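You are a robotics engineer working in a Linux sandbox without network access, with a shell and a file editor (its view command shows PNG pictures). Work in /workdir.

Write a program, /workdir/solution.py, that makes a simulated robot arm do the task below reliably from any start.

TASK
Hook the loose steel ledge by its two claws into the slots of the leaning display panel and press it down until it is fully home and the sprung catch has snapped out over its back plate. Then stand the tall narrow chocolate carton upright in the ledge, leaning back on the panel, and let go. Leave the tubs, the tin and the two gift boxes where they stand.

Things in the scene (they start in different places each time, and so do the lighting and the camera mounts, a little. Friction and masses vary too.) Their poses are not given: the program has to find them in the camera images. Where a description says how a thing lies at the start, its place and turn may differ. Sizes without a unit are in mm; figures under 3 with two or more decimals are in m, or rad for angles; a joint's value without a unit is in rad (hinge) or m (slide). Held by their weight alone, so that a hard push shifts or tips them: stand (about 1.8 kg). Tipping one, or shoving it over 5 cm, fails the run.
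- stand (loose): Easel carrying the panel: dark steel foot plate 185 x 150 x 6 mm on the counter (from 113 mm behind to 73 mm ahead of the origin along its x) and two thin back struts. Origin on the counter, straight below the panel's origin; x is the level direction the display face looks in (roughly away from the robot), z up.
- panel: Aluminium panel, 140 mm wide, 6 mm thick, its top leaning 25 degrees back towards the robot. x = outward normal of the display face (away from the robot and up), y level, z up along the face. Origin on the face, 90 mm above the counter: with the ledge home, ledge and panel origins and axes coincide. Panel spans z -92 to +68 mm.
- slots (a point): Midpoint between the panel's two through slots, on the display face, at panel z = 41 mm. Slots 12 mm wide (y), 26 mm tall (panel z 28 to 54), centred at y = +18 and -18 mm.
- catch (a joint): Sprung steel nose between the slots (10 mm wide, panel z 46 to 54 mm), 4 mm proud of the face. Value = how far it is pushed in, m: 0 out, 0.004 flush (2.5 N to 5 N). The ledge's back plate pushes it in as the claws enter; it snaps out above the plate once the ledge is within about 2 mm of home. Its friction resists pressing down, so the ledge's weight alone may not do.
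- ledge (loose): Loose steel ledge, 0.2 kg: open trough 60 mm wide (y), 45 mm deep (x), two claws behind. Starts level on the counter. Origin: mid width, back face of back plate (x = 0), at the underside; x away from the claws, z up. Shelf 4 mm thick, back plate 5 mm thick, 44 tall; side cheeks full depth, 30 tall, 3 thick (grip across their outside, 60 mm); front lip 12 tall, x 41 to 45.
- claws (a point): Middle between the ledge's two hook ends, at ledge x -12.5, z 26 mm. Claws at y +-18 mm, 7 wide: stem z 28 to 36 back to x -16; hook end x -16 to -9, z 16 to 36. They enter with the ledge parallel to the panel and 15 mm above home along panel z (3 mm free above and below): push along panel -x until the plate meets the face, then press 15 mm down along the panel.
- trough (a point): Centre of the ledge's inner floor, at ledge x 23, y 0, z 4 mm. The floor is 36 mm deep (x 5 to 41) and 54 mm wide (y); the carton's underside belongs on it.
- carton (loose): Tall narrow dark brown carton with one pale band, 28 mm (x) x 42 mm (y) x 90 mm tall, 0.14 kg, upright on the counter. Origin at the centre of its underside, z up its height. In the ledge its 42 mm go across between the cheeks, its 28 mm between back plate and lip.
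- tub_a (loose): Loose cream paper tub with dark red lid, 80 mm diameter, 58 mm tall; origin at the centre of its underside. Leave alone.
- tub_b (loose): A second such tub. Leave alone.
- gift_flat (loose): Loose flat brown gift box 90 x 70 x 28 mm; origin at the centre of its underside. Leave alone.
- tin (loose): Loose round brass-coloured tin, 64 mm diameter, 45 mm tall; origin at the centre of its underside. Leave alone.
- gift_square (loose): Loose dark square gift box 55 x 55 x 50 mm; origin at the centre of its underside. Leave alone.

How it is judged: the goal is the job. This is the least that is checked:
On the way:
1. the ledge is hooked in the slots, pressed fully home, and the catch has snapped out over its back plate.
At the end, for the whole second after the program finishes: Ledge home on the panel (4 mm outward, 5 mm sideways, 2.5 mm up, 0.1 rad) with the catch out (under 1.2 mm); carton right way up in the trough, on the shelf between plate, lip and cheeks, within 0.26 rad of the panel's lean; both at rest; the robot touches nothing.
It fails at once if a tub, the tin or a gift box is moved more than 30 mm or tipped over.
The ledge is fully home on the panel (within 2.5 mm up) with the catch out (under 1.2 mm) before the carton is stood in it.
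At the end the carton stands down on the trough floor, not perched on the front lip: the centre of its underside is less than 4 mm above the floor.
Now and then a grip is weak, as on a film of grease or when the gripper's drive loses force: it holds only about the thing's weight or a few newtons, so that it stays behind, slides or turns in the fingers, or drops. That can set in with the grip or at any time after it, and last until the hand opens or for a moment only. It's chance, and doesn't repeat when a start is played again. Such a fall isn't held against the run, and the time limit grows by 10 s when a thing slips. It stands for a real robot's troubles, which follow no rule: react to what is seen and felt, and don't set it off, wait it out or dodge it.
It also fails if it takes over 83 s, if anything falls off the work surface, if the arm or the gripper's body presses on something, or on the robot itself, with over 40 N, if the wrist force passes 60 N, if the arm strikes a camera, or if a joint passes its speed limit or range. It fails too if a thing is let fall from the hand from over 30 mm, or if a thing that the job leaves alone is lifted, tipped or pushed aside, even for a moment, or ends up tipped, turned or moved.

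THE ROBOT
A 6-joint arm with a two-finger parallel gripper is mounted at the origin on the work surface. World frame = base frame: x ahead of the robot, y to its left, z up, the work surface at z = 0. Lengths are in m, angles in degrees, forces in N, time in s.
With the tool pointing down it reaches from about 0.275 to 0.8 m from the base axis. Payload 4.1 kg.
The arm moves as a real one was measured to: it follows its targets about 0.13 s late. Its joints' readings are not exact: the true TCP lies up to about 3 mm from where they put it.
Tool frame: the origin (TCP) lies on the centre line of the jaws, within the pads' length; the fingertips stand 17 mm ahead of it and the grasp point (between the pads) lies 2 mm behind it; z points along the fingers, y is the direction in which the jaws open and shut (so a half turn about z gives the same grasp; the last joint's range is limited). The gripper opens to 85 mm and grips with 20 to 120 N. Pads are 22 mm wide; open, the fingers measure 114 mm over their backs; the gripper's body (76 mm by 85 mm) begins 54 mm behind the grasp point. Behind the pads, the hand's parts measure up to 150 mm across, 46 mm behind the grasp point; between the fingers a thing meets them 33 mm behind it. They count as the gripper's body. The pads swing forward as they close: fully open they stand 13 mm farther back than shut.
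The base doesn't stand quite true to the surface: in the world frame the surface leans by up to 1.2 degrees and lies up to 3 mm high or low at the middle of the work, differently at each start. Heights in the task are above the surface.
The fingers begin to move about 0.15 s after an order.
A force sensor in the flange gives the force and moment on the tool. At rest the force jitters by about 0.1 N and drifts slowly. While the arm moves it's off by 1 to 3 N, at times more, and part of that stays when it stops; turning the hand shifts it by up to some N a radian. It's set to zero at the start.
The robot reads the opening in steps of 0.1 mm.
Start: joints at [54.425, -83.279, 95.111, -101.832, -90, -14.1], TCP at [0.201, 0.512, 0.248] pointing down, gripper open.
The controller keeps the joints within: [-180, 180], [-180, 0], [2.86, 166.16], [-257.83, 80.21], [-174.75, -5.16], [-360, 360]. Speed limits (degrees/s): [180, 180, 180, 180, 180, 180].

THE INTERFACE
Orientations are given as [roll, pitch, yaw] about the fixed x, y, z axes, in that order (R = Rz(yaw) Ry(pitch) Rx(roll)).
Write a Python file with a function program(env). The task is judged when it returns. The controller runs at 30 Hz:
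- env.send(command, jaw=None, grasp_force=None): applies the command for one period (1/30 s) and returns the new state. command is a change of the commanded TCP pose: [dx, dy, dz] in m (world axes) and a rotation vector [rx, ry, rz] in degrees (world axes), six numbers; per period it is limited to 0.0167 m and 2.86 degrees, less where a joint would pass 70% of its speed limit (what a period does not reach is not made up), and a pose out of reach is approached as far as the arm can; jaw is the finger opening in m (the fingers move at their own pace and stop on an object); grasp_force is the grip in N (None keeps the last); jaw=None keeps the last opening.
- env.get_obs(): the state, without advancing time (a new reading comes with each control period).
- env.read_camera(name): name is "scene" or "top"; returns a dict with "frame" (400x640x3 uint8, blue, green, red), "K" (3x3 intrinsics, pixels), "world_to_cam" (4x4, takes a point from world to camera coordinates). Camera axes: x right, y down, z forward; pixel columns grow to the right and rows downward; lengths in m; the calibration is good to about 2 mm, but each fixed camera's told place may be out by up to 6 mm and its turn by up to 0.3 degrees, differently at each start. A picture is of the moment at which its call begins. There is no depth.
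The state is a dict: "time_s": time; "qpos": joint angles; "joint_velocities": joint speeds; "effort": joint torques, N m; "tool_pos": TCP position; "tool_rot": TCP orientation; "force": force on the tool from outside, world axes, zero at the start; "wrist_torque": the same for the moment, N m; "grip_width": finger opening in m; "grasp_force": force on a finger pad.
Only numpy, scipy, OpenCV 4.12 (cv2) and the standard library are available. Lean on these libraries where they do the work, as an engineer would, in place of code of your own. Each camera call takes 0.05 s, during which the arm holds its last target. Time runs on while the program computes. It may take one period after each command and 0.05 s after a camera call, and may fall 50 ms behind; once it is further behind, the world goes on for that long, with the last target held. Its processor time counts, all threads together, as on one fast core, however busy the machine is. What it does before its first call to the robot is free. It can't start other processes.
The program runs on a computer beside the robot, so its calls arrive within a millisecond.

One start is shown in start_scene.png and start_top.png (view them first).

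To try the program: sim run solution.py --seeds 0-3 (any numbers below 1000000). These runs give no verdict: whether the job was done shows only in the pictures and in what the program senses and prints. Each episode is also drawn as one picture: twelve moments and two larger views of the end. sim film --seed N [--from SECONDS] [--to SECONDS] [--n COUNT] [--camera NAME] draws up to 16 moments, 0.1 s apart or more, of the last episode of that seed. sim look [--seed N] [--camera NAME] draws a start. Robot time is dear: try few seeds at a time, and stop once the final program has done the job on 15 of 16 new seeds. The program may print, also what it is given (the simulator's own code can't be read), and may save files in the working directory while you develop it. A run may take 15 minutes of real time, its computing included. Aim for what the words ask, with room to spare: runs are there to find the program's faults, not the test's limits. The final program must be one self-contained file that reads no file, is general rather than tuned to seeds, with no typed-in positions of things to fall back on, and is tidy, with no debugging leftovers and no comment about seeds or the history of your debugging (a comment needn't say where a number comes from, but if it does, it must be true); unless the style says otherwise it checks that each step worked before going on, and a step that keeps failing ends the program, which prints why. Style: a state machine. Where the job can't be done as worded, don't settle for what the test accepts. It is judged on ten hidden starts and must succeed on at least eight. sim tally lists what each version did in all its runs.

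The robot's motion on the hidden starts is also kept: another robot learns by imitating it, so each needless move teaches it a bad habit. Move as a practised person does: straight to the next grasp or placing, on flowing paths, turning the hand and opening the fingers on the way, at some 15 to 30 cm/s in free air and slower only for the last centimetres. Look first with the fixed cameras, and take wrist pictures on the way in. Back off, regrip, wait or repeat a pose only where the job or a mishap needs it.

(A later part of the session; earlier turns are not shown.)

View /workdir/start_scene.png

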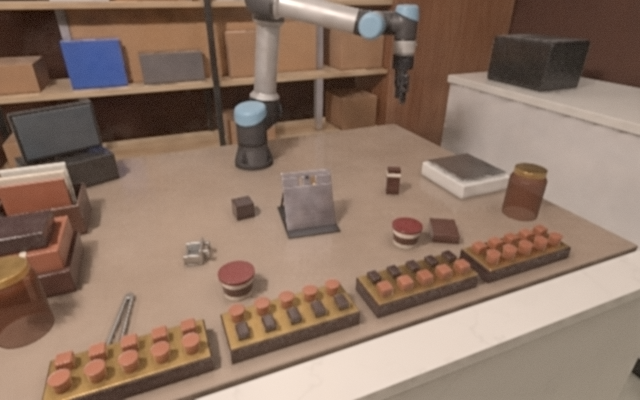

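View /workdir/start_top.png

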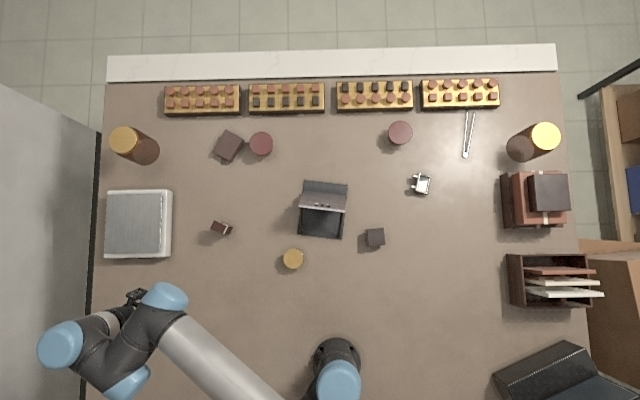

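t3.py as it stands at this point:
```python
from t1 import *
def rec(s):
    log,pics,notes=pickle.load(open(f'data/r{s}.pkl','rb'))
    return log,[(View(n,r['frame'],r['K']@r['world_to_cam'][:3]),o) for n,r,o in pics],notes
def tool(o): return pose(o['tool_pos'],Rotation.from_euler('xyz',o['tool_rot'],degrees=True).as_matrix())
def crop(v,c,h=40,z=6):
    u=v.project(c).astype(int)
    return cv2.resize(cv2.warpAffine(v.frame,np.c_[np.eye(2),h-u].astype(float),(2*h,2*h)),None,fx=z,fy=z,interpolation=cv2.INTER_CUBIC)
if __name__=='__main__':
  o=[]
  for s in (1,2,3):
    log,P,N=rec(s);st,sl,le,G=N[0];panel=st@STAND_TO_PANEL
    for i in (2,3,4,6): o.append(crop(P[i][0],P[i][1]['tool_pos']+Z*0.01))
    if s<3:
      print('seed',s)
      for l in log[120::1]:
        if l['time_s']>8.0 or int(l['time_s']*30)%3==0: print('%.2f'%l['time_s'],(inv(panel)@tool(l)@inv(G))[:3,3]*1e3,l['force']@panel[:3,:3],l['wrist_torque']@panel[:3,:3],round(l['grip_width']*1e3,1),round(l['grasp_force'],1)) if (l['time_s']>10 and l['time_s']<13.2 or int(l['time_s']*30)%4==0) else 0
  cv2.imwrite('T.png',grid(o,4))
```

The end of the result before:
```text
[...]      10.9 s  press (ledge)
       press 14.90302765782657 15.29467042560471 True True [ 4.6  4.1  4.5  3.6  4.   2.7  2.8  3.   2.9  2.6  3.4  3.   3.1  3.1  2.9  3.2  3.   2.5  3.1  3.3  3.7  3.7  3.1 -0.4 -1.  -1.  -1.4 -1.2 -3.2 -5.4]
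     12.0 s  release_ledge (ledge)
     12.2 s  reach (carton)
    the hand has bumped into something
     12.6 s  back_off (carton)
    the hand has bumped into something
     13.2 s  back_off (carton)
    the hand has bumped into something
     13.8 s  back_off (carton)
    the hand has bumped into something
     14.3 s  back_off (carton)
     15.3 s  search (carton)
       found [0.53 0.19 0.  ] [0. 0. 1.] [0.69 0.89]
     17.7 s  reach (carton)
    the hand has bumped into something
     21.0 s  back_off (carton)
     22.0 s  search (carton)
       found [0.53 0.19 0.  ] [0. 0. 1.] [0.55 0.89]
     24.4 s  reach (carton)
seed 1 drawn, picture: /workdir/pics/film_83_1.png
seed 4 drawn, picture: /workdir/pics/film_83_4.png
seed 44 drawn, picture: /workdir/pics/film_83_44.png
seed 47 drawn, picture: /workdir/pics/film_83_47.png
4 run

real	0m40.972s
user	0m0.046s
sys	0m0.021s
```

```bash
cd /workdir; cat > tr.py <<'E'
from t3 import *
s,a,b=sys.argv[1],float(sys.argv[2]),float(sys.argv[3]);k=int(sys.argv[4]) if len(sys.argv)>4 else 1
log,P,N=rec(s);st=find_stand(P[0][0],P[1][0]).place;panel=st@STAND_TO_PANEL
np.set_printoptions(precision=1)
for l in [l for l in log if a<=l['time_s']<=b][::k]:
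    print('%.2f'%l['time_s'],(inv(panel)@tool(l))[:3,3]*1e3,'z%.0f'%(l['tool_pos'][2]*1e3),l['force']@panel[:3,:3],l['wrist_torque']@panel[:3,:3]*10,round(l['grip_width']*1e3,1),round(l['grasp_force'],1))
E
python3 tr.py 1 8.2 10.1; echo; python3 tr.py 47 11.9 13; echo;  python3 tr.py 47 20.3 21.2; sim film --seed 47 --from 11.8 --to 27 --n 16
```

View /workdir/pics/film_83_47.png

```text
8.22 [56.1 -7.5 41.7] z146 [-0.5  7.7 -2.4] [-0.4  3.7 -1.2] 58.8 75.5
8.26 [54.7 -7.1 39.5] z143 [-1.2  6.5 -1.7] [-0.3  4.2 -1. ] 58.8 75.5
8.29 [53.2 -6.7 37.8] z141 [-0.6  7.3 -0.4] [-0.2  4.6 -1.1] 58.8 75.5
8.32 [51.8 -6.2 36.5] z139 [-0.4  7.6 -1.8] [-0.   4.7 -1.2] 58.8 75.5
8.36 [50.6 -5.8 35.6] z138 [-1.2  6.7 -1.6] [ 0.   4.8 -1.1] 58.8 75.5
8.39 [49.7 -5.5 35. ] z137 [-0.5  7.2 -1.4] [ 0.1  4.9 -1.2] 58.8 75.5
8.43 [49.  -5.2 34.6] z137 [-1.   7.3 -1.8] [ 0.2  4.8 -1.2] 58.8 75.5
8.46 [48.6 -5.1 34.4] z136 [-0.7  7.5 -1.7] [ 0.1  4.7 -1.2] 58.8 75.5
8.49 [48.4 -5.  34.2] z136 [-0.   7.4 -1.8] [ 0.   4.6 -1.2] 58.8 75.5
8.53 [48.2 -4.9 34.2] z136 [-0.5  7.5 -1.6] [ 0.1  4.5 -1.1] 58.8 75.5
8.56 [48.1 -4.9 34.1] z136 [-0.4  7.  -1.3] [ 0.   4.3 -1.2] 58.8 75.5
8.59 [48.  -4.8 34.1] z136 [-0.   7.3 -1.4] [-0.2  4.2 -1.1] 58.8 75.5
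8.62 [47.8 -4.7 34.1] z136 [ 0.3  7.2 -1.3] [-0.1  4.2 -1.2] 58.8 75.5
8.66 [47.5 -4.5 34.1] z135 [-0.6  7.2 -1.4] [-0.1  4.3 -1.1] 58.8 75.5
8.69 [47.1 -4.2 34.1] z135 [-0.6  7.  -1.6] [-0.1  4.4 -1.2] 58.8 75.5
8.72 [46.6 -3.9 34.1] z135 [-0.2  7.2 -1.9] [-0.1  4.3 -1.2] 58.8 75.5
8.76 [46.1 -3.6 34.1] z135 [ 0.2  7.2 -1.8] [-0.1  4.4 -1.2] 58.8 75.5
8.79 [45.6 -3.3 34.1] z135 [ 0.2  7.7 -1.8] [-0.   4.4 -1.2] 58.8 75.5
8.82 [45.1 -3.  34.1] z134 [-0.4  6.6 -1.2] [-0.1  4.4 -1.2] 58.8 75.5
8.86 [44.5 -2.6 34. ] z134 [-0.3  6.8 -0.8] [-0.   4.5 -1.1] 58.8 75.5
8.89 [44.  -2.3 34. ] z134 [-0.4  6.7 -1.3] [-0.   4.4 -1.2] 58.8 75.5
8.93 [43.5 -1.9 34. ] z134 [-0.9  7.3 -1.5] [-0.1  4.5 -1.1] 58.8 75.5
8.96 [42.9 -1.6 34. ] z134 [-1.   7.5 -1.9] [-0.1  4.3 -1.1] 58.8 75.5
8.99 [42.4 -1.3 34.1] z133 [-0.3  7.4 -2.2] [-0.1  4.2 -1.2] 58.8 75.5
9.03 [41.9 -1.  34.1] z133 [-0.4  6.3 -2.3] [-0.1  4.3 -1. ] 58.8 75.5
9.06 [41.4 -0.6 34.1] z133 [ 0.3  6.6 -2.2] [-0.1  4.3 -1.2] 58.8 75.5
9.09 [40.8 -0.3 34.1] z133 [-0.2  6.4 -2.1] [-0.   4.4 -1.1] 58.8 75.5
9.12 [40.3  0.1 34.1] z133 [-0.5  6.9 -1.1] [-0.   4.5 -1.1] 58.8 75.5
9.16 [39.8  0.4 34.1] z132 [ 0.3  6.4 -1. ] [-0.1  4.5 -1. ] 58.8 75.5
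9.19 [39.2  0.7 34.1] z132 [ 2.1  4.1 -1.6] [-6.5  0.4  1.4] 58.8 75.7
9.22 [38.9  0.8 34.2] z132 [ 3.2  2.2 -2.4] [-11.8  -2.4   3.2] 58.8 75.7
9.26 [38.7  0.7 34.3] z132 [ 2.4  2.8 -1.7] [-11.   -1.5   3.1] 58.8 75.7
9.29 [38.7  0.6 34.3] z132 [ 1.1  5.2 -0.9] [-7.1  2.4  1.5] 58.8 75.6
9.32 [38.7  0.5 34.2] z132 [ 0.5  5.4 -0.1] [-5.2  4.2  0.7] 58.8 75.7
9.36 [38.7  0.5 34.1] z132 [ 0.8  5.2 -0.7] [-4.7  3.   0.6] 58.8 75.7
9.39 [38.6  0.5 34.1] z132 [ 0.8  5.6 -1.4] [-4.7  2.1  0.5] 58.8 75.7
9.43 [38.4  0.5 34.1] z132 [ 0.7  5.6 -1.7] [-4.5  1.9  0.6] 58.8 75.7
9.46 [38.2  0.5 34. ] z132 [ 1.   5.2 -2.2] [-4.6  1.9  0.5] 58.8 75.7
9.49 [37.9  0.5 34. ] z132 [ 1.1  5.3 -2. ] [-4.6  1.6  0.5] 58.8 75.7
9.53 [37.7  0.5 34. ] z131 [ 0.9  5.2 -1.6] [-4.6  1.6  0.5] 58.8 75.7
9.56 [37.4  0.5 34. ] z131 [ 1.8  5.3 -1.5] [-4.6  1.6  0.6] 58.8 75.7
9.59 [37.2  0.5 34. ] z131 [ 1.5  5.6 -1.4] [-4.8  1.6  0.5] 58.8 75.7
9.62 [36.9  0.5 34. ] z131 [ 1.6  5.1 -1. ] [-4.8  1.5  0.6] 58.8 75.7
9.66 [36.6  0.5 34. ] z131 [ 1.3  5.  -1. ] [-4.7  1.5  0.5] 58.8 75.7
9.69 [36.4  0.5 34. ] z131 [ 2.3  5.4 -1.6] [-4.8  1.4  0.5] 58.8 75.7
9.72 [36.1  0.5 34. ] z131 [ 1.8  5.  -1.6] [-4.8  1.4  0.5] 58.8 75.7
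9.76 [35.8  0.5 34. ] z131 [ 1.4  5.4 -1. ] [-4.7  1.4  0.5] 58.8 75.7
9.79 [35.6  0.5 34. ] z131 [ 1.1  5.  -0.8] [-4.8  1.4  0.6] 58.8 75.7
9.82 [35.3  0.5 34. ] z131 [ 1.1  5.3 -1.1] [-4.8  1.3  0.5] 58.8 75.7
9.86 [35.   0.5 34. ] z130 [ 0.9  5.2 -1.4] [-4.9  1.3  0.6] 58.8 75.7
9.89 [34.8  0.5 34. ] z130 [ 1.   5.  -1.7] [-4.9  1.3  0.6] 58.8 75.7
9.93 [34.5  0.5 34. ] z130 [ 0.5  5.5 -1.4] [-4.8  1.4  0.5] 58.8 75.7
9.96 [34.2  0.5 34. ] z130 [ 0.5  5.  -1.6] [-4.8  1.2  0.6] 58.8 75.7
9.99 [34.   0.5 34. ] z130 [ 0.1  5.1 -2.1] [-4.9  1.2  0.6] 58.8 75.7
10.03 [33.7  0.5 34. ] z130 [ 0.8  5.  -1.8] [-4.8  1.4  0.6] 58.8 75.7
10.06 [33.5  0.5 34. ] z130 [ 1.2  5.2 -1.7] [-4.7  1.4  0.6] 58.8 75.7
10.09 [33.3  0.5 34. ] z130 [ 1.4  5.  -1.8] [-4.7  1.5  0.5] 58.8 75.7

11.92 [16.5  0.7 21. ] z116 [-0.   3.1 -2.5] [ 1.3  4.1 -0.9] 58.6 77.6
11.95 [16.5  0.6 20.7] z116 [-2.   2.8  4.6] [-0.5 13.1 -0.7] 58.6 78.2
11.98 [16.5  0.7 20.4] z115 [-4.2  1.9 14.7] [-2.8 27.7  0. ] 58.6 79.1
12.02 [16.5  0.7 20.3] z115 [-5.9  0.8 22.3] [-4.7 38.8  0.6] 58.6 79.9
12.05 [16.5  0.7 20.2] z115 [-5.5  1.  21. ] [-4.9 36.3  0.6] 58.6 80.1
12.08 [16.5  0.7 20.4] z115 [-4.1  1.2 15. ] [-3.7 27.8  0.3] 58.6 79.7
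12.12 [16.5  0.7 20.5] z116 [-3.1  2.  11.1] [-2.7 22.   0.1] 58.6 79.3
12.15 [16.5  0.7 20.6] z116 [-2.2  2.   8.7] [-2.1 18.6 -0.2] 58.6 79.0
12.18 [16.5  0.7 20.6] z116 [ 0.8  4.  -1.5] [ 2.1  4.1 -1.1] 60.1 5.8
12.22 [16.5  0.7 20.5] z116 [ 1.4  3.7 -0. ] [ 1.6  3.1 -1.1] 64.5 0.0
12.25 [16.5  0.7 20.5] z116 [ 1.5  3.8 -0.4] [ 1.7  2.9 -0.9] 69.1 0.0
12.28 [16.5  0.7 20.5] z116 [1.5 3.6 0. ] [ 1.6  3.1 -0.9] 73.7 0.0
12.32 [16.5  0.7 20.5] z116 [ 1.1  3.5 -0.1] [ 1.5  2.9 -1. ] 74.9 0.0
12.35 [16.5  0.7 20.9] z116 [ 1.7  3.1 -1.2] [ 1.5  2.7 -1. ] 75.0 0.0
12.38 [16.7  0.7 21.7] z117 [ 1.7  3.3 -1.4] [ 1.3  2.8 -0.9] 75.0 0.0
12.42 [16.9  0.6 23.1] z118 [ 1.   2.5 -2.5] [ 1.   2.7 -0.8] 73.6 0.0
12.45 [17.3  0.6 25.1] z120 [ 1.2  2.  -2. ] [ 1.2  2.7 -0.9] 69.3 0.0
12.48 [17.9  0.6 27.8] z123 [ 0.9  2.1 -1.4] [ 0.7  2.8 -0.7] 64.5 0.0
12.52 [18.6  0.6 31.2] z126 [ 2.6  7.5 -4.4] [ 7.4  1.2 -2.4] 59.8 4.4
12.55 [19.3  0.7 35.3] z130 [  4.7   2.9 -23.5] [  1.  -18.   -0.9] 58.2 62.7
12.58 [19.5  0.6 39.6] z134 [-9.9  3.7 -6.8] [ 0.3 27.5 -0.2] 58.2 66.4
12.62 [20.6  0.9 42.7] z137 [-10.5   5.6   2. ] [ 4.9 29.7 -1.9] 58.2 67.3
12.65 [21.4  0.9 42.8] z138 [1.  3.2 3.3] [ 1.1  8.6 -1. ] 58.2 67.8
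12.68 [21.5  0.9 41.8] z137 [ 1.8  3.8 12.6] [ 1.5 12.1 -1.1] 58.2 68.8
12.72 [21.6  0.9 41.1] z136 [ 2.1  3.7 19.6] [ 1.3 17.7 -1.1] 58.2 69.5
12.75 [21.7  0.9 40.6] z136 [ 5.3  2.5 16.1] [-0.3  6.6  0.1] 58.2 69.4
12.78 [21.8  0.8 40.2] z136 [ 4.8  3.7 19. ] [ 1.2 11.2 -0.8] 58.2 69.8
12.82 [21.8  0.8 40. ] z135 [ 4.4  3.7 19.9] [ 0.8 13.3 -0.6] 58.2 69.9
12.85 [21.8  0.8 39.9] z135 [ 3.1  2.9 19. ] [ 2.5 17.4 -1.7] 58.2 69.7
12.88 [21.5  0.9 39.7] z135 [-2.8  4.7 -2.3] [ 4.3 11.5 -2.2] 58.2 67.3
12.92 [20.8  0.8 39.1] z134 [ 0.7  3.9 -2.3] [ 1.9  4.3 -1.1] 58.2 67.5
12.95 [20.5  0.7 38.8] z134 [ 0.7  2.5 -2.6] [ 1.1  5.3 -1. ] 58.2 67.5
12.98 [20.4  0.7 38.8] z134 [ 0.6  2.3 -2.7] [ 1.2  4.  -1.1] 58.2 67.5

20.30 [-44.9  24.3 144.3] z203 [-0.9  0.5 -2.1] [-0.3  9.1  0.3] 58.0 56.4
20.33 [-45.4  33.9 143.5] z202 [ 0.5 -0.2 -0.2] [-0.3  8.9  0.4] 58.0 56.4
20.37 [-45.8  43.4 142.7] z201 [-3.   0.3 -1.3] [-0.2  9.6  0.2] 58.0 56.4
20.40 [-46.3  53.  141.9] z200 [-3.1  0.6 -1.4] [-0.3  9.7  0.3] 58.0 56.4
20.43 [-46.7  62.5 141. ] z199 [-4.6  0.5 -0.8] [-0.1 10.2  0.3] 58.0 56.4
20.47 [-47.1  72.1 140. ] z197 [-4.6  0.4 -0.2] [-0.  10.4  0.3] 58.0 56.4
20.50 [-47.4  81.6 138.5] z196 [-3.6  1.6  1.7] [ 0.1 10.6  0.2] 58.0 56.4
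20.53 [-47.6  90.8 136.4] z194 [-3.   2.   1.6] [ 0.8 10.6  0.3] 58.0 56.4
20.57 [-47.6  99.6 133.2] z191 [-3.7  2.  -0.4] [ 2.2 11.1  0.2] 58.0 56.4
20.60 [-47.4 107.3 128.5] z187 [-3.2  4.  -0.5] [ 3.2 10.9  0.5] 58.0 56.4
20.63 [-47.2 113.4 122.3] z181 [-3.6  4.  -1.5] [ 3.2 11.4  0.4] 58.0 56.4
20.67 [-46.9 118.1 115.1] z174 [-2.6  1.9 -2.1] [ 2.9 11.5  0.4] 58.0 56.4
20.70 [-46.6 121.4 107.2] z167 [-2.9  2.6 -2.4] [ 2.2 11.6  0.5] 58.0 56.4
20.73 [-46.1 123.7  99.3] z160 [-1.8  2.9 -3.3] [ 1.4 11.6  0.5] 58.0 56.4
20.77 [-45.5 125.2  91.3] z153 [-1.9  4.3 -1.5] [ 1.  11.8  0.4] 58.0 56.4
20.80 [-44.9 126.3  83.6] z147 [-2.9  3.3 -1.9] [ 0.5 12.2  0.2] 58.0 56.4
20.83 [-44.3 127.1  76.1] z140 [-0.4  4.5 -3.3] [ 0.4 12.1  0.2] 58.0 56.4
20.87 [-43.6 127.7  69. ] z134 [-1.8  2.1 -1.5] [ 0.2 12.1  0.2] 58.0 56.4
20.90 [-43.1 128.1  62.2] z128 [-1.1  1.  -1. ] [-0.  12.3  0.2] 58.0 56.4
20.93 [-42.1 128.6  56. ] z123 [11.  -3.2 59.6] [ -2.5 -38.2  -2.6] 58.0 62.6
20.97 [-38.5 129.6  52.4] z121 [11.9  1.8 44.1] [  4.3 -43.4  -1.3] 58.0 68.6
21.00 [-37.7 129.7  49.6] z119 [ 9.3  2.3 26.8] [  8.1 -33.8  -1.3] 58.0 75.3
21.03 [-38.2 129.5  49.6] z118 [ 5.7  2.2 23.8] [  4.6 -22.5  -0.5] 58.0 76.0
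21.07 [-38.9 129.4  50.5] z119 [ 1.8  2.1 15.2] [ 3.4 -8.1 -0.1] 58.0 75.0
21.10 [-39.7 129.2  51.1] z119 [-0.4  2.  10.2] [ 3.  -0.7  0.3] 58.0 74.5
21.13 [-40.2 129.1  51.5] z119 [-0.8  2.3  6.7] [2.8 3.  0.2] 58.0 74.2
21.17 [-40.5 129.   51.8] z119 [-1.   2.8  5.4] [3.  4.7 0.4] 58.0 74.0
21.20 [-40.7 129.   51.9] z119 [-1.2  2.5  4.1] [2.9 5.5 0.5] 58.0 74.0
picture: /workdir/pics/part_0_47.png
```

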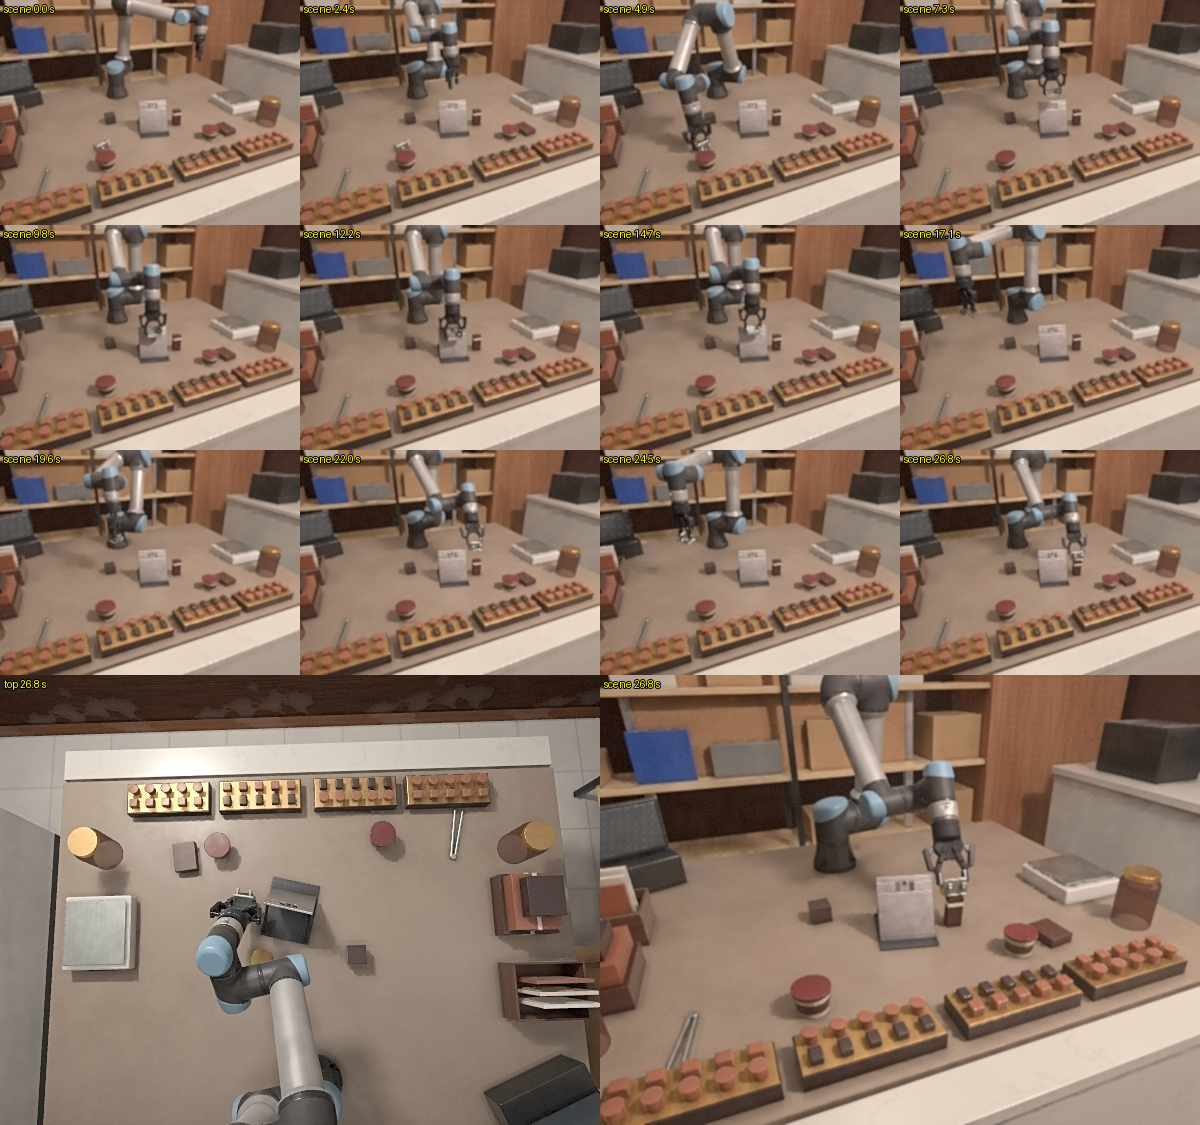

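```bash
cd /workdir; python3 tr.py 4 16.3 18.1; echo; python3 tr.py 44 17.7 19.7 2; cat > t10.py <<'E'
from t3 import *
o=[]
for s in sys.argv[1:]:
    log,P,N=rec(s);st=find_stand(P[0][0],P[1][0]).place;panel=st@STAND_TO_PANEL
    for v,ob in (P[2],P[-2],P[-1]):o.append(crop(v,apply(panel,(0.02,0,0.07)),45,6))
cv2.imwrite('T.png',grid(o,3))
E
python3 t10.py 1 4 44
```

View /workdir/T.png

```text
16.30 [43.9  4.9 92.3] z194 [ 2.8 -0.  -2.5] [ 0.2  7.7 -0.2] 41.6 41.3
16.33 [43.8  4.9 92.2] z194 [ 3.2  0.1 -2.3] [ 0.1  7.4 -0.3] 41.6 41.3
16.37 [43.7  4.9 92.1] z194 [ 3.3  0.1 -2.3] [ 0.1  7.2 -0.2] 41.6 41.3
16.40 [43.6  4.9 92.1] z194 [ 3.7  0.4 -1.5] [ 0.1  7.1 -0.2] 41.6 41.3
16.43 [43.4  4.9 92. ] z194 [ 3.4  0.4 -1.6] [ 0.2  7.  -0.2] 41.6 41.3
16.47 [43.1  4.9 92. ] z193 [ 3.7  0.5 -1.2] [ 0.3  6.9 -0.2] 41.6 41.3
16.50 [42.7  4.9 92. ] z193 [ 3.9  1.3 -1.5] [ 0.4  7.  -0.2] 41.6 41.3
16.53 [42.2  4.9 92. ] z193 [ 3.8  1.  -2.3] [ 0.5  7.1 -0.3] 41.6 41.3
16.57 [41.7  4.9 92. ] z193 [ 3.7  1.2 -2.4] [ 0.6  7.2 -0. ] 41.6 41.3
16.60 [41.2  4.9 92. ] z193 [ 4.3  0.8 -2.6] [ 0.5  7.1 -0.2] 41.6 41.3
16.63 [40.7  4.9 92. ] z192 [ 4.2  1.3 -2.5] [ 0.5  7.3 -0.2] 41.6 41.3
16.67 [40.2  4.9 92. ] z192 [ 4.1  1.1 -2. ] [ 0.5  7.1 -0.2] 41.6 41.3
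16.70 [39.6  4.9 92. ] z192 [ 4.5  1.  -2.3] [ 0.4  7.  -0.2] 41.6 41.3
16.73 [39.1  4.9 92. ] z192 [ 3.2  1.2 -2.1] [ 0.3  7.5 -0.2] 41.6 41.3
16.77 [38.8  4.9 92. ] z192 [ 3.5  1.2 -2.6] [ 0.5  8.3 -0.2] 41.6 41.3
16.80 [39.   4.9 91.9] z192 [ 3.4  0.9 -2.1] [ 0.3  7.8 -0.2] 41.6 41.3
16.83 [39.6  4.9 91.8] z192 [ 3.3  0.7 -1.2] [ 0.4  7.2 -0.2] 41.6 41.3
16.87 [40.1  4.9 91.4] z192 [ 3.2  1.  -1.7] [ 0.2  7.2 -0.3] 41.6 41.3
16.90 [40.4  4.9 90.7] z191 [ 3.1  0.6 -1.2] [ 0.3  7.2 -0.3] 41.6 41.3
16.93 [40.5  4.9 89.8] z190 [ 3.9  0.9 -1.1] [ 0.2  7.2 -0.3] 41.6 41.3
16.97 [40.6  4.9 88.8] z189 [ 3.   0.9 -1.1] [ 0.3  7.3 -0.2] 41.6 41.3
17.00 [40.6  4.9 87.7] z188 [ 2.9  1.1 -1.3] [ 0.3  7.4 -0.2] 41.6 41.3
17.03 [40.6  4.9 86.5] z187 [ 4.6  1.6 -1.8] [ 0.6  7.2 -0.2] 41.6 41.3
17.07 [40.7  4.9 85.4] z186 [ 3.7  1.8 -1.5] [ 0.6  7.2 -0.1] 41.6 41.3
17.10 [40.7  4.9 84.2] z185 [ 3.1  0.9 -1.8] [ 0.5  7.3 -0.3] 41.6 41.3
17.13 [40.7  4.9 83.1] z184 [ 3.   0.2 -1.4] [ 0.4  7.3 -0.2] 41.6 41.3
17.17 [40.6  4.9 82. ] z183 [ 2.9  0.9 -1.2] [ 0.4  7.4 -0.3] 41.6 41.3
17.20 [40.6  4.9 81. ] z182 [ 3.8  0.9 -1.5] [ 0.2  7.2 -0.3] 41.6 41.3
17.23 [40.6  4.9 80.2] z182 [ 4.   0.7 -2. ] [ 0.3  7.2 -0.2] 41.6 41.3
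17.27 [40.6  4.9 79.4] z181 [ 2.9  0.4 -2.1] [ 0.3  7.4 -0.1] 41.6 41.3
17.30 [40.6  4.9 78.8] z180 [ 2.9  1.5 -1.6] [ 0.5  7.4 -0.2] 41.6 41.3
17.33 [40.6  4.9 78.1] z180 [ 3.2  1.9 -1.8] [ 0.6  7.3 -0.2] 41.6 41.3
17.37 [40.6  4.9 77.5] z179 [ 3.1  1.5 -0.5] [ 0.5  7.9 -0.2] 41.6 41.3
17.40 [40.7  4.9 77. ] z179 [2.7 0.5 4.1] [-1.2 11.5 -0.1] 41.6 41.9
17.43 [40.8  4.9 76.6] z178 [ 0.3 -0.4  9. ] [-3.4 16.7 -0. ] 41.6 42.5
17.47 [40.9  4.9 76.4] z178 [0.7 0.  9.1] [-3.3 17.4 -0.1] 41.6 42.6
17.50 [40.8  4.9 76.6] z178 [1.5 0.5 6. ] [-2.6 15.  -0.1] 41.6 42.3
17.53 [40.8  4.9 76.7] z179 [1.7 1.1 4.4] [-1.9 13.  -0.1] 41.6 42.0
17.57 [40.7  4.9 76.9] z179 [2.  0.9 2.9] [-1.5 11.6 -0.1] 41.6 41.8
17.60 [40.7  4.9 76.9] z179 [ 4.6  1.4 -0.6] [ 0.7  5.5 -0.1] 43.1 0.0
17.63 [40.7  4.9 77. ] z179 [ 4.5  1.4 -0.5] [ 0.5  5.5 -0.2] 47.5 0.0
17.67 [40.7  4.9 77. ] z179 [ 4.5  2.1 -0.7] [ 0.6  5.5 -0.2] 52.4 0.0
17.70 [40.7  4.9 77. ] z179 [ 4.2  1.9 -0.6] [ 0.6  5.5 -0.2] 57.3 0.0
17.73 [40.7  4.9 77. ] z179 [ 4.7  1.8 -0.4] [ 0.6  5.5 -0.1] 62.2 0.0
17.77 [40.7  4.9 77. ] z179 [ 4.3  1.8 -0.6] [ 0.6  5.4 -0.2] 63.8 0.0
17.80 [40.7  4.9 77. ] z179 [ 4.3  1.7 -0.6] [ 0.6  5.3 -0.2] 63.9 0.0
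17.83 [40.6  4.9 77.3] z179 [ 4.4  1.4 -0.4] [ 0.5  5.4 -0.2] 63.9 0.0
17.87 [40.6  4.9 77.9] z180 [ 4.1  1.5 -0.9] [ 0.6  5.4 -0.2] 63.9 0.0
17.90 [40.6  4.8 79. ] z181 [ 3.3  2.2 -2.1] [ 0.4  5.4 -0.1] 63.9 0.0
17.93 [40.5  4.8 80.7] z182 [ 3.9  2.1 -1.6] [ 0.5  5.5 -0.1] 63.9 0.0
17.97 [40.5  4.8 83.1] z184 [ 4.3  1.3 -1.4] [ 0.3  5.4 -0.2] 63.9 0.0
18.00 [40.5  4.8 86.1] z187 [ 3.6  1.6 -3. ] [ 0.3  5.8 -0.2] 63.9 0.0
18.03 [40.5  4.8 89.8] z190 [ 4.4  0.4 -0.8] [ 0.2  5.6 -0.3] 63.9 0.0
18.07 [40.6  4.8 94. ] z194 [ 4.2  1.6 -1.5] [ 0.5  5.7 -0.1] 63.9 0.0
18.10 [40.6  4.8 98.6] z198 [ 4.5  0.4 -1.1] [ 0.4  5.6 -0.1] 63.9 0.0

17.72 [ 29.8   5.2 100. ] z192 [-1.  -2.4 -0.1] [ 0.4  8.7 -0.1] 42.0 40.1
17.78 [29.6  5.2 99.9] z192 [-0.9 -2.3 -0.5] [ 0.4  8.3 -0.2] 42.0 40.1
17.85 [29.   5.2 99.9] z191 [-0.8 -2.   0. ] [ 0.5  8.3 -0.1] 42.0 40.1
17.92 [28.2  5.2 99.9] z191 [-0.7 -2.4  0. ] [ 0.4  8.5 -0.3] 42.0 40.1
17.98 [27.2  5.2 99.9] z191 [ 0.  -1.2  0.1] [ 0.3  8.5 -0.2] 42.0 40.1
18.05 [26.1  5.2 99.9] z190 [ 0.1 -2.4 -0.1] [ 0.3  8.4 -0.4] 42.0 40.1
18.12 [25.1  5.2 99.9] z190 [-0.4 -1.9 -0.7] [ 0.3  8.9 -0.4] 42.0 40.1
18.18 [25.   5.2 99.8] z190 [-0.3 -1.8 -0.1] [ 0.4  9.2 -0.4] 42.0 40.1
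18.25 [26.   5.2 99.2] z190 [-1.1 -2.3  0.1] [ 0.4  8.2 -0.3] 42.0 40.1
18.32 [26.5  5.2 97.6] z188 [-1.  -2.2  0.4] [ 0.5  8.5 -0.1] 42.0 40.1
18.38 [26.6  5.2 95.5] z187 [-0.7 -1.9  0.3] [ 0.5  8.6 -0.3] 42.0 40.1
18.45 [26.6  5.2 93.3] z184 [-1.4 -1.3 -0.8] [ 0.4  8.5 -0.1] 42.0 40.1
18.52 [26.7  5.2 91. ] z182 [-1.2 -1.9  0.2] [ 0.6  8.4 -0. ] 42.0 40.1
18.58 [26.6  5.2 88.9] z181 [-1.2 -1.2 -0.1] [ 0.5  8.6 -0.1] 42.0 40.1
18.65 [26.6  5.2 87.3] z179 [-0.8 -2.2 -0.1] [ 0.4  8.5 -0.4] 42.0 40.1
18.72 [26.7  5.2 86.1] z178 [-1.1 -2.8  0.1] [ 0.5  8.4 -0.3] 42.0 40.1
18.78 [26.7  5.2 84.8] z177 [-0.7 -2.3  0.6] [ 0.5  8.5 -0.2] 42.0 40.1
18.85 [26.7  5.2 83.6] z176 [-1.1 -2.5  0.1] [ 0.4  8.6 -0.2] 42.0 40.1
18.92 [26.7  5.2 82.4] z175 [-0.5 -2.7 -0.5] [ 0.5  8.6 -0.3] 42.0 40.1
18.98 [26.8  5.1 81.3] z174 [-0.2 -1.7  7.3] [ 2.   7.2 -0.3] 42.0 40.0
19.05 [27.2  4.8 80.8] z173 [-0.9 -3.1  9.2] [-1.8  7.6  0.1] 42.0 38.8
19.12 [27.   4.8 81.1] z174 [-1. -3.  4.] [-2.8  9.1  0.1] 42.0 39.4
19.18 [26.9  4.9 81.3] z174 [-0.9 -1.6  1.1] [ 0.5  7.6 -0.1] 43.4 0.6
19.25 [26.8  5.1 81.3] z174 [-1.3 -1.5  1. ] [0.6 7.1 0.1] 52.7 0.0
19.32 [26.8  5.1 81.3] z174 [-0.7 -1.4  1.4] [0.5 6.9 0.1] 62.5 0.0
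19.38 [26.8  5.1 81.3] z174 [-0.7 -1.3  0.9] [ 0.4  6.9 -0.1] 63.9 0.0
19.45 [26.7  5.1 82.2] z175 [-1.1 -1.4 -0. ] [0.3 6.9 0. ] 63.9 0.0
19.52 [26.6  5.2 85.1] z177 [-0.4 -3.3  1. ] [ 0.5  6.8 -0.2] 63.9 0.0
19.58 [26.6  5.2 90.5] z182 [-1.5 -1.4 -0.5] [0.2 7.  0. ] 63.9 0.0
19.65 [26.7  5.1 98.4] z189 [ 0.2 -1.9  0.2] [ 0.1  6.9 -0.2] 63.9 0.0
```

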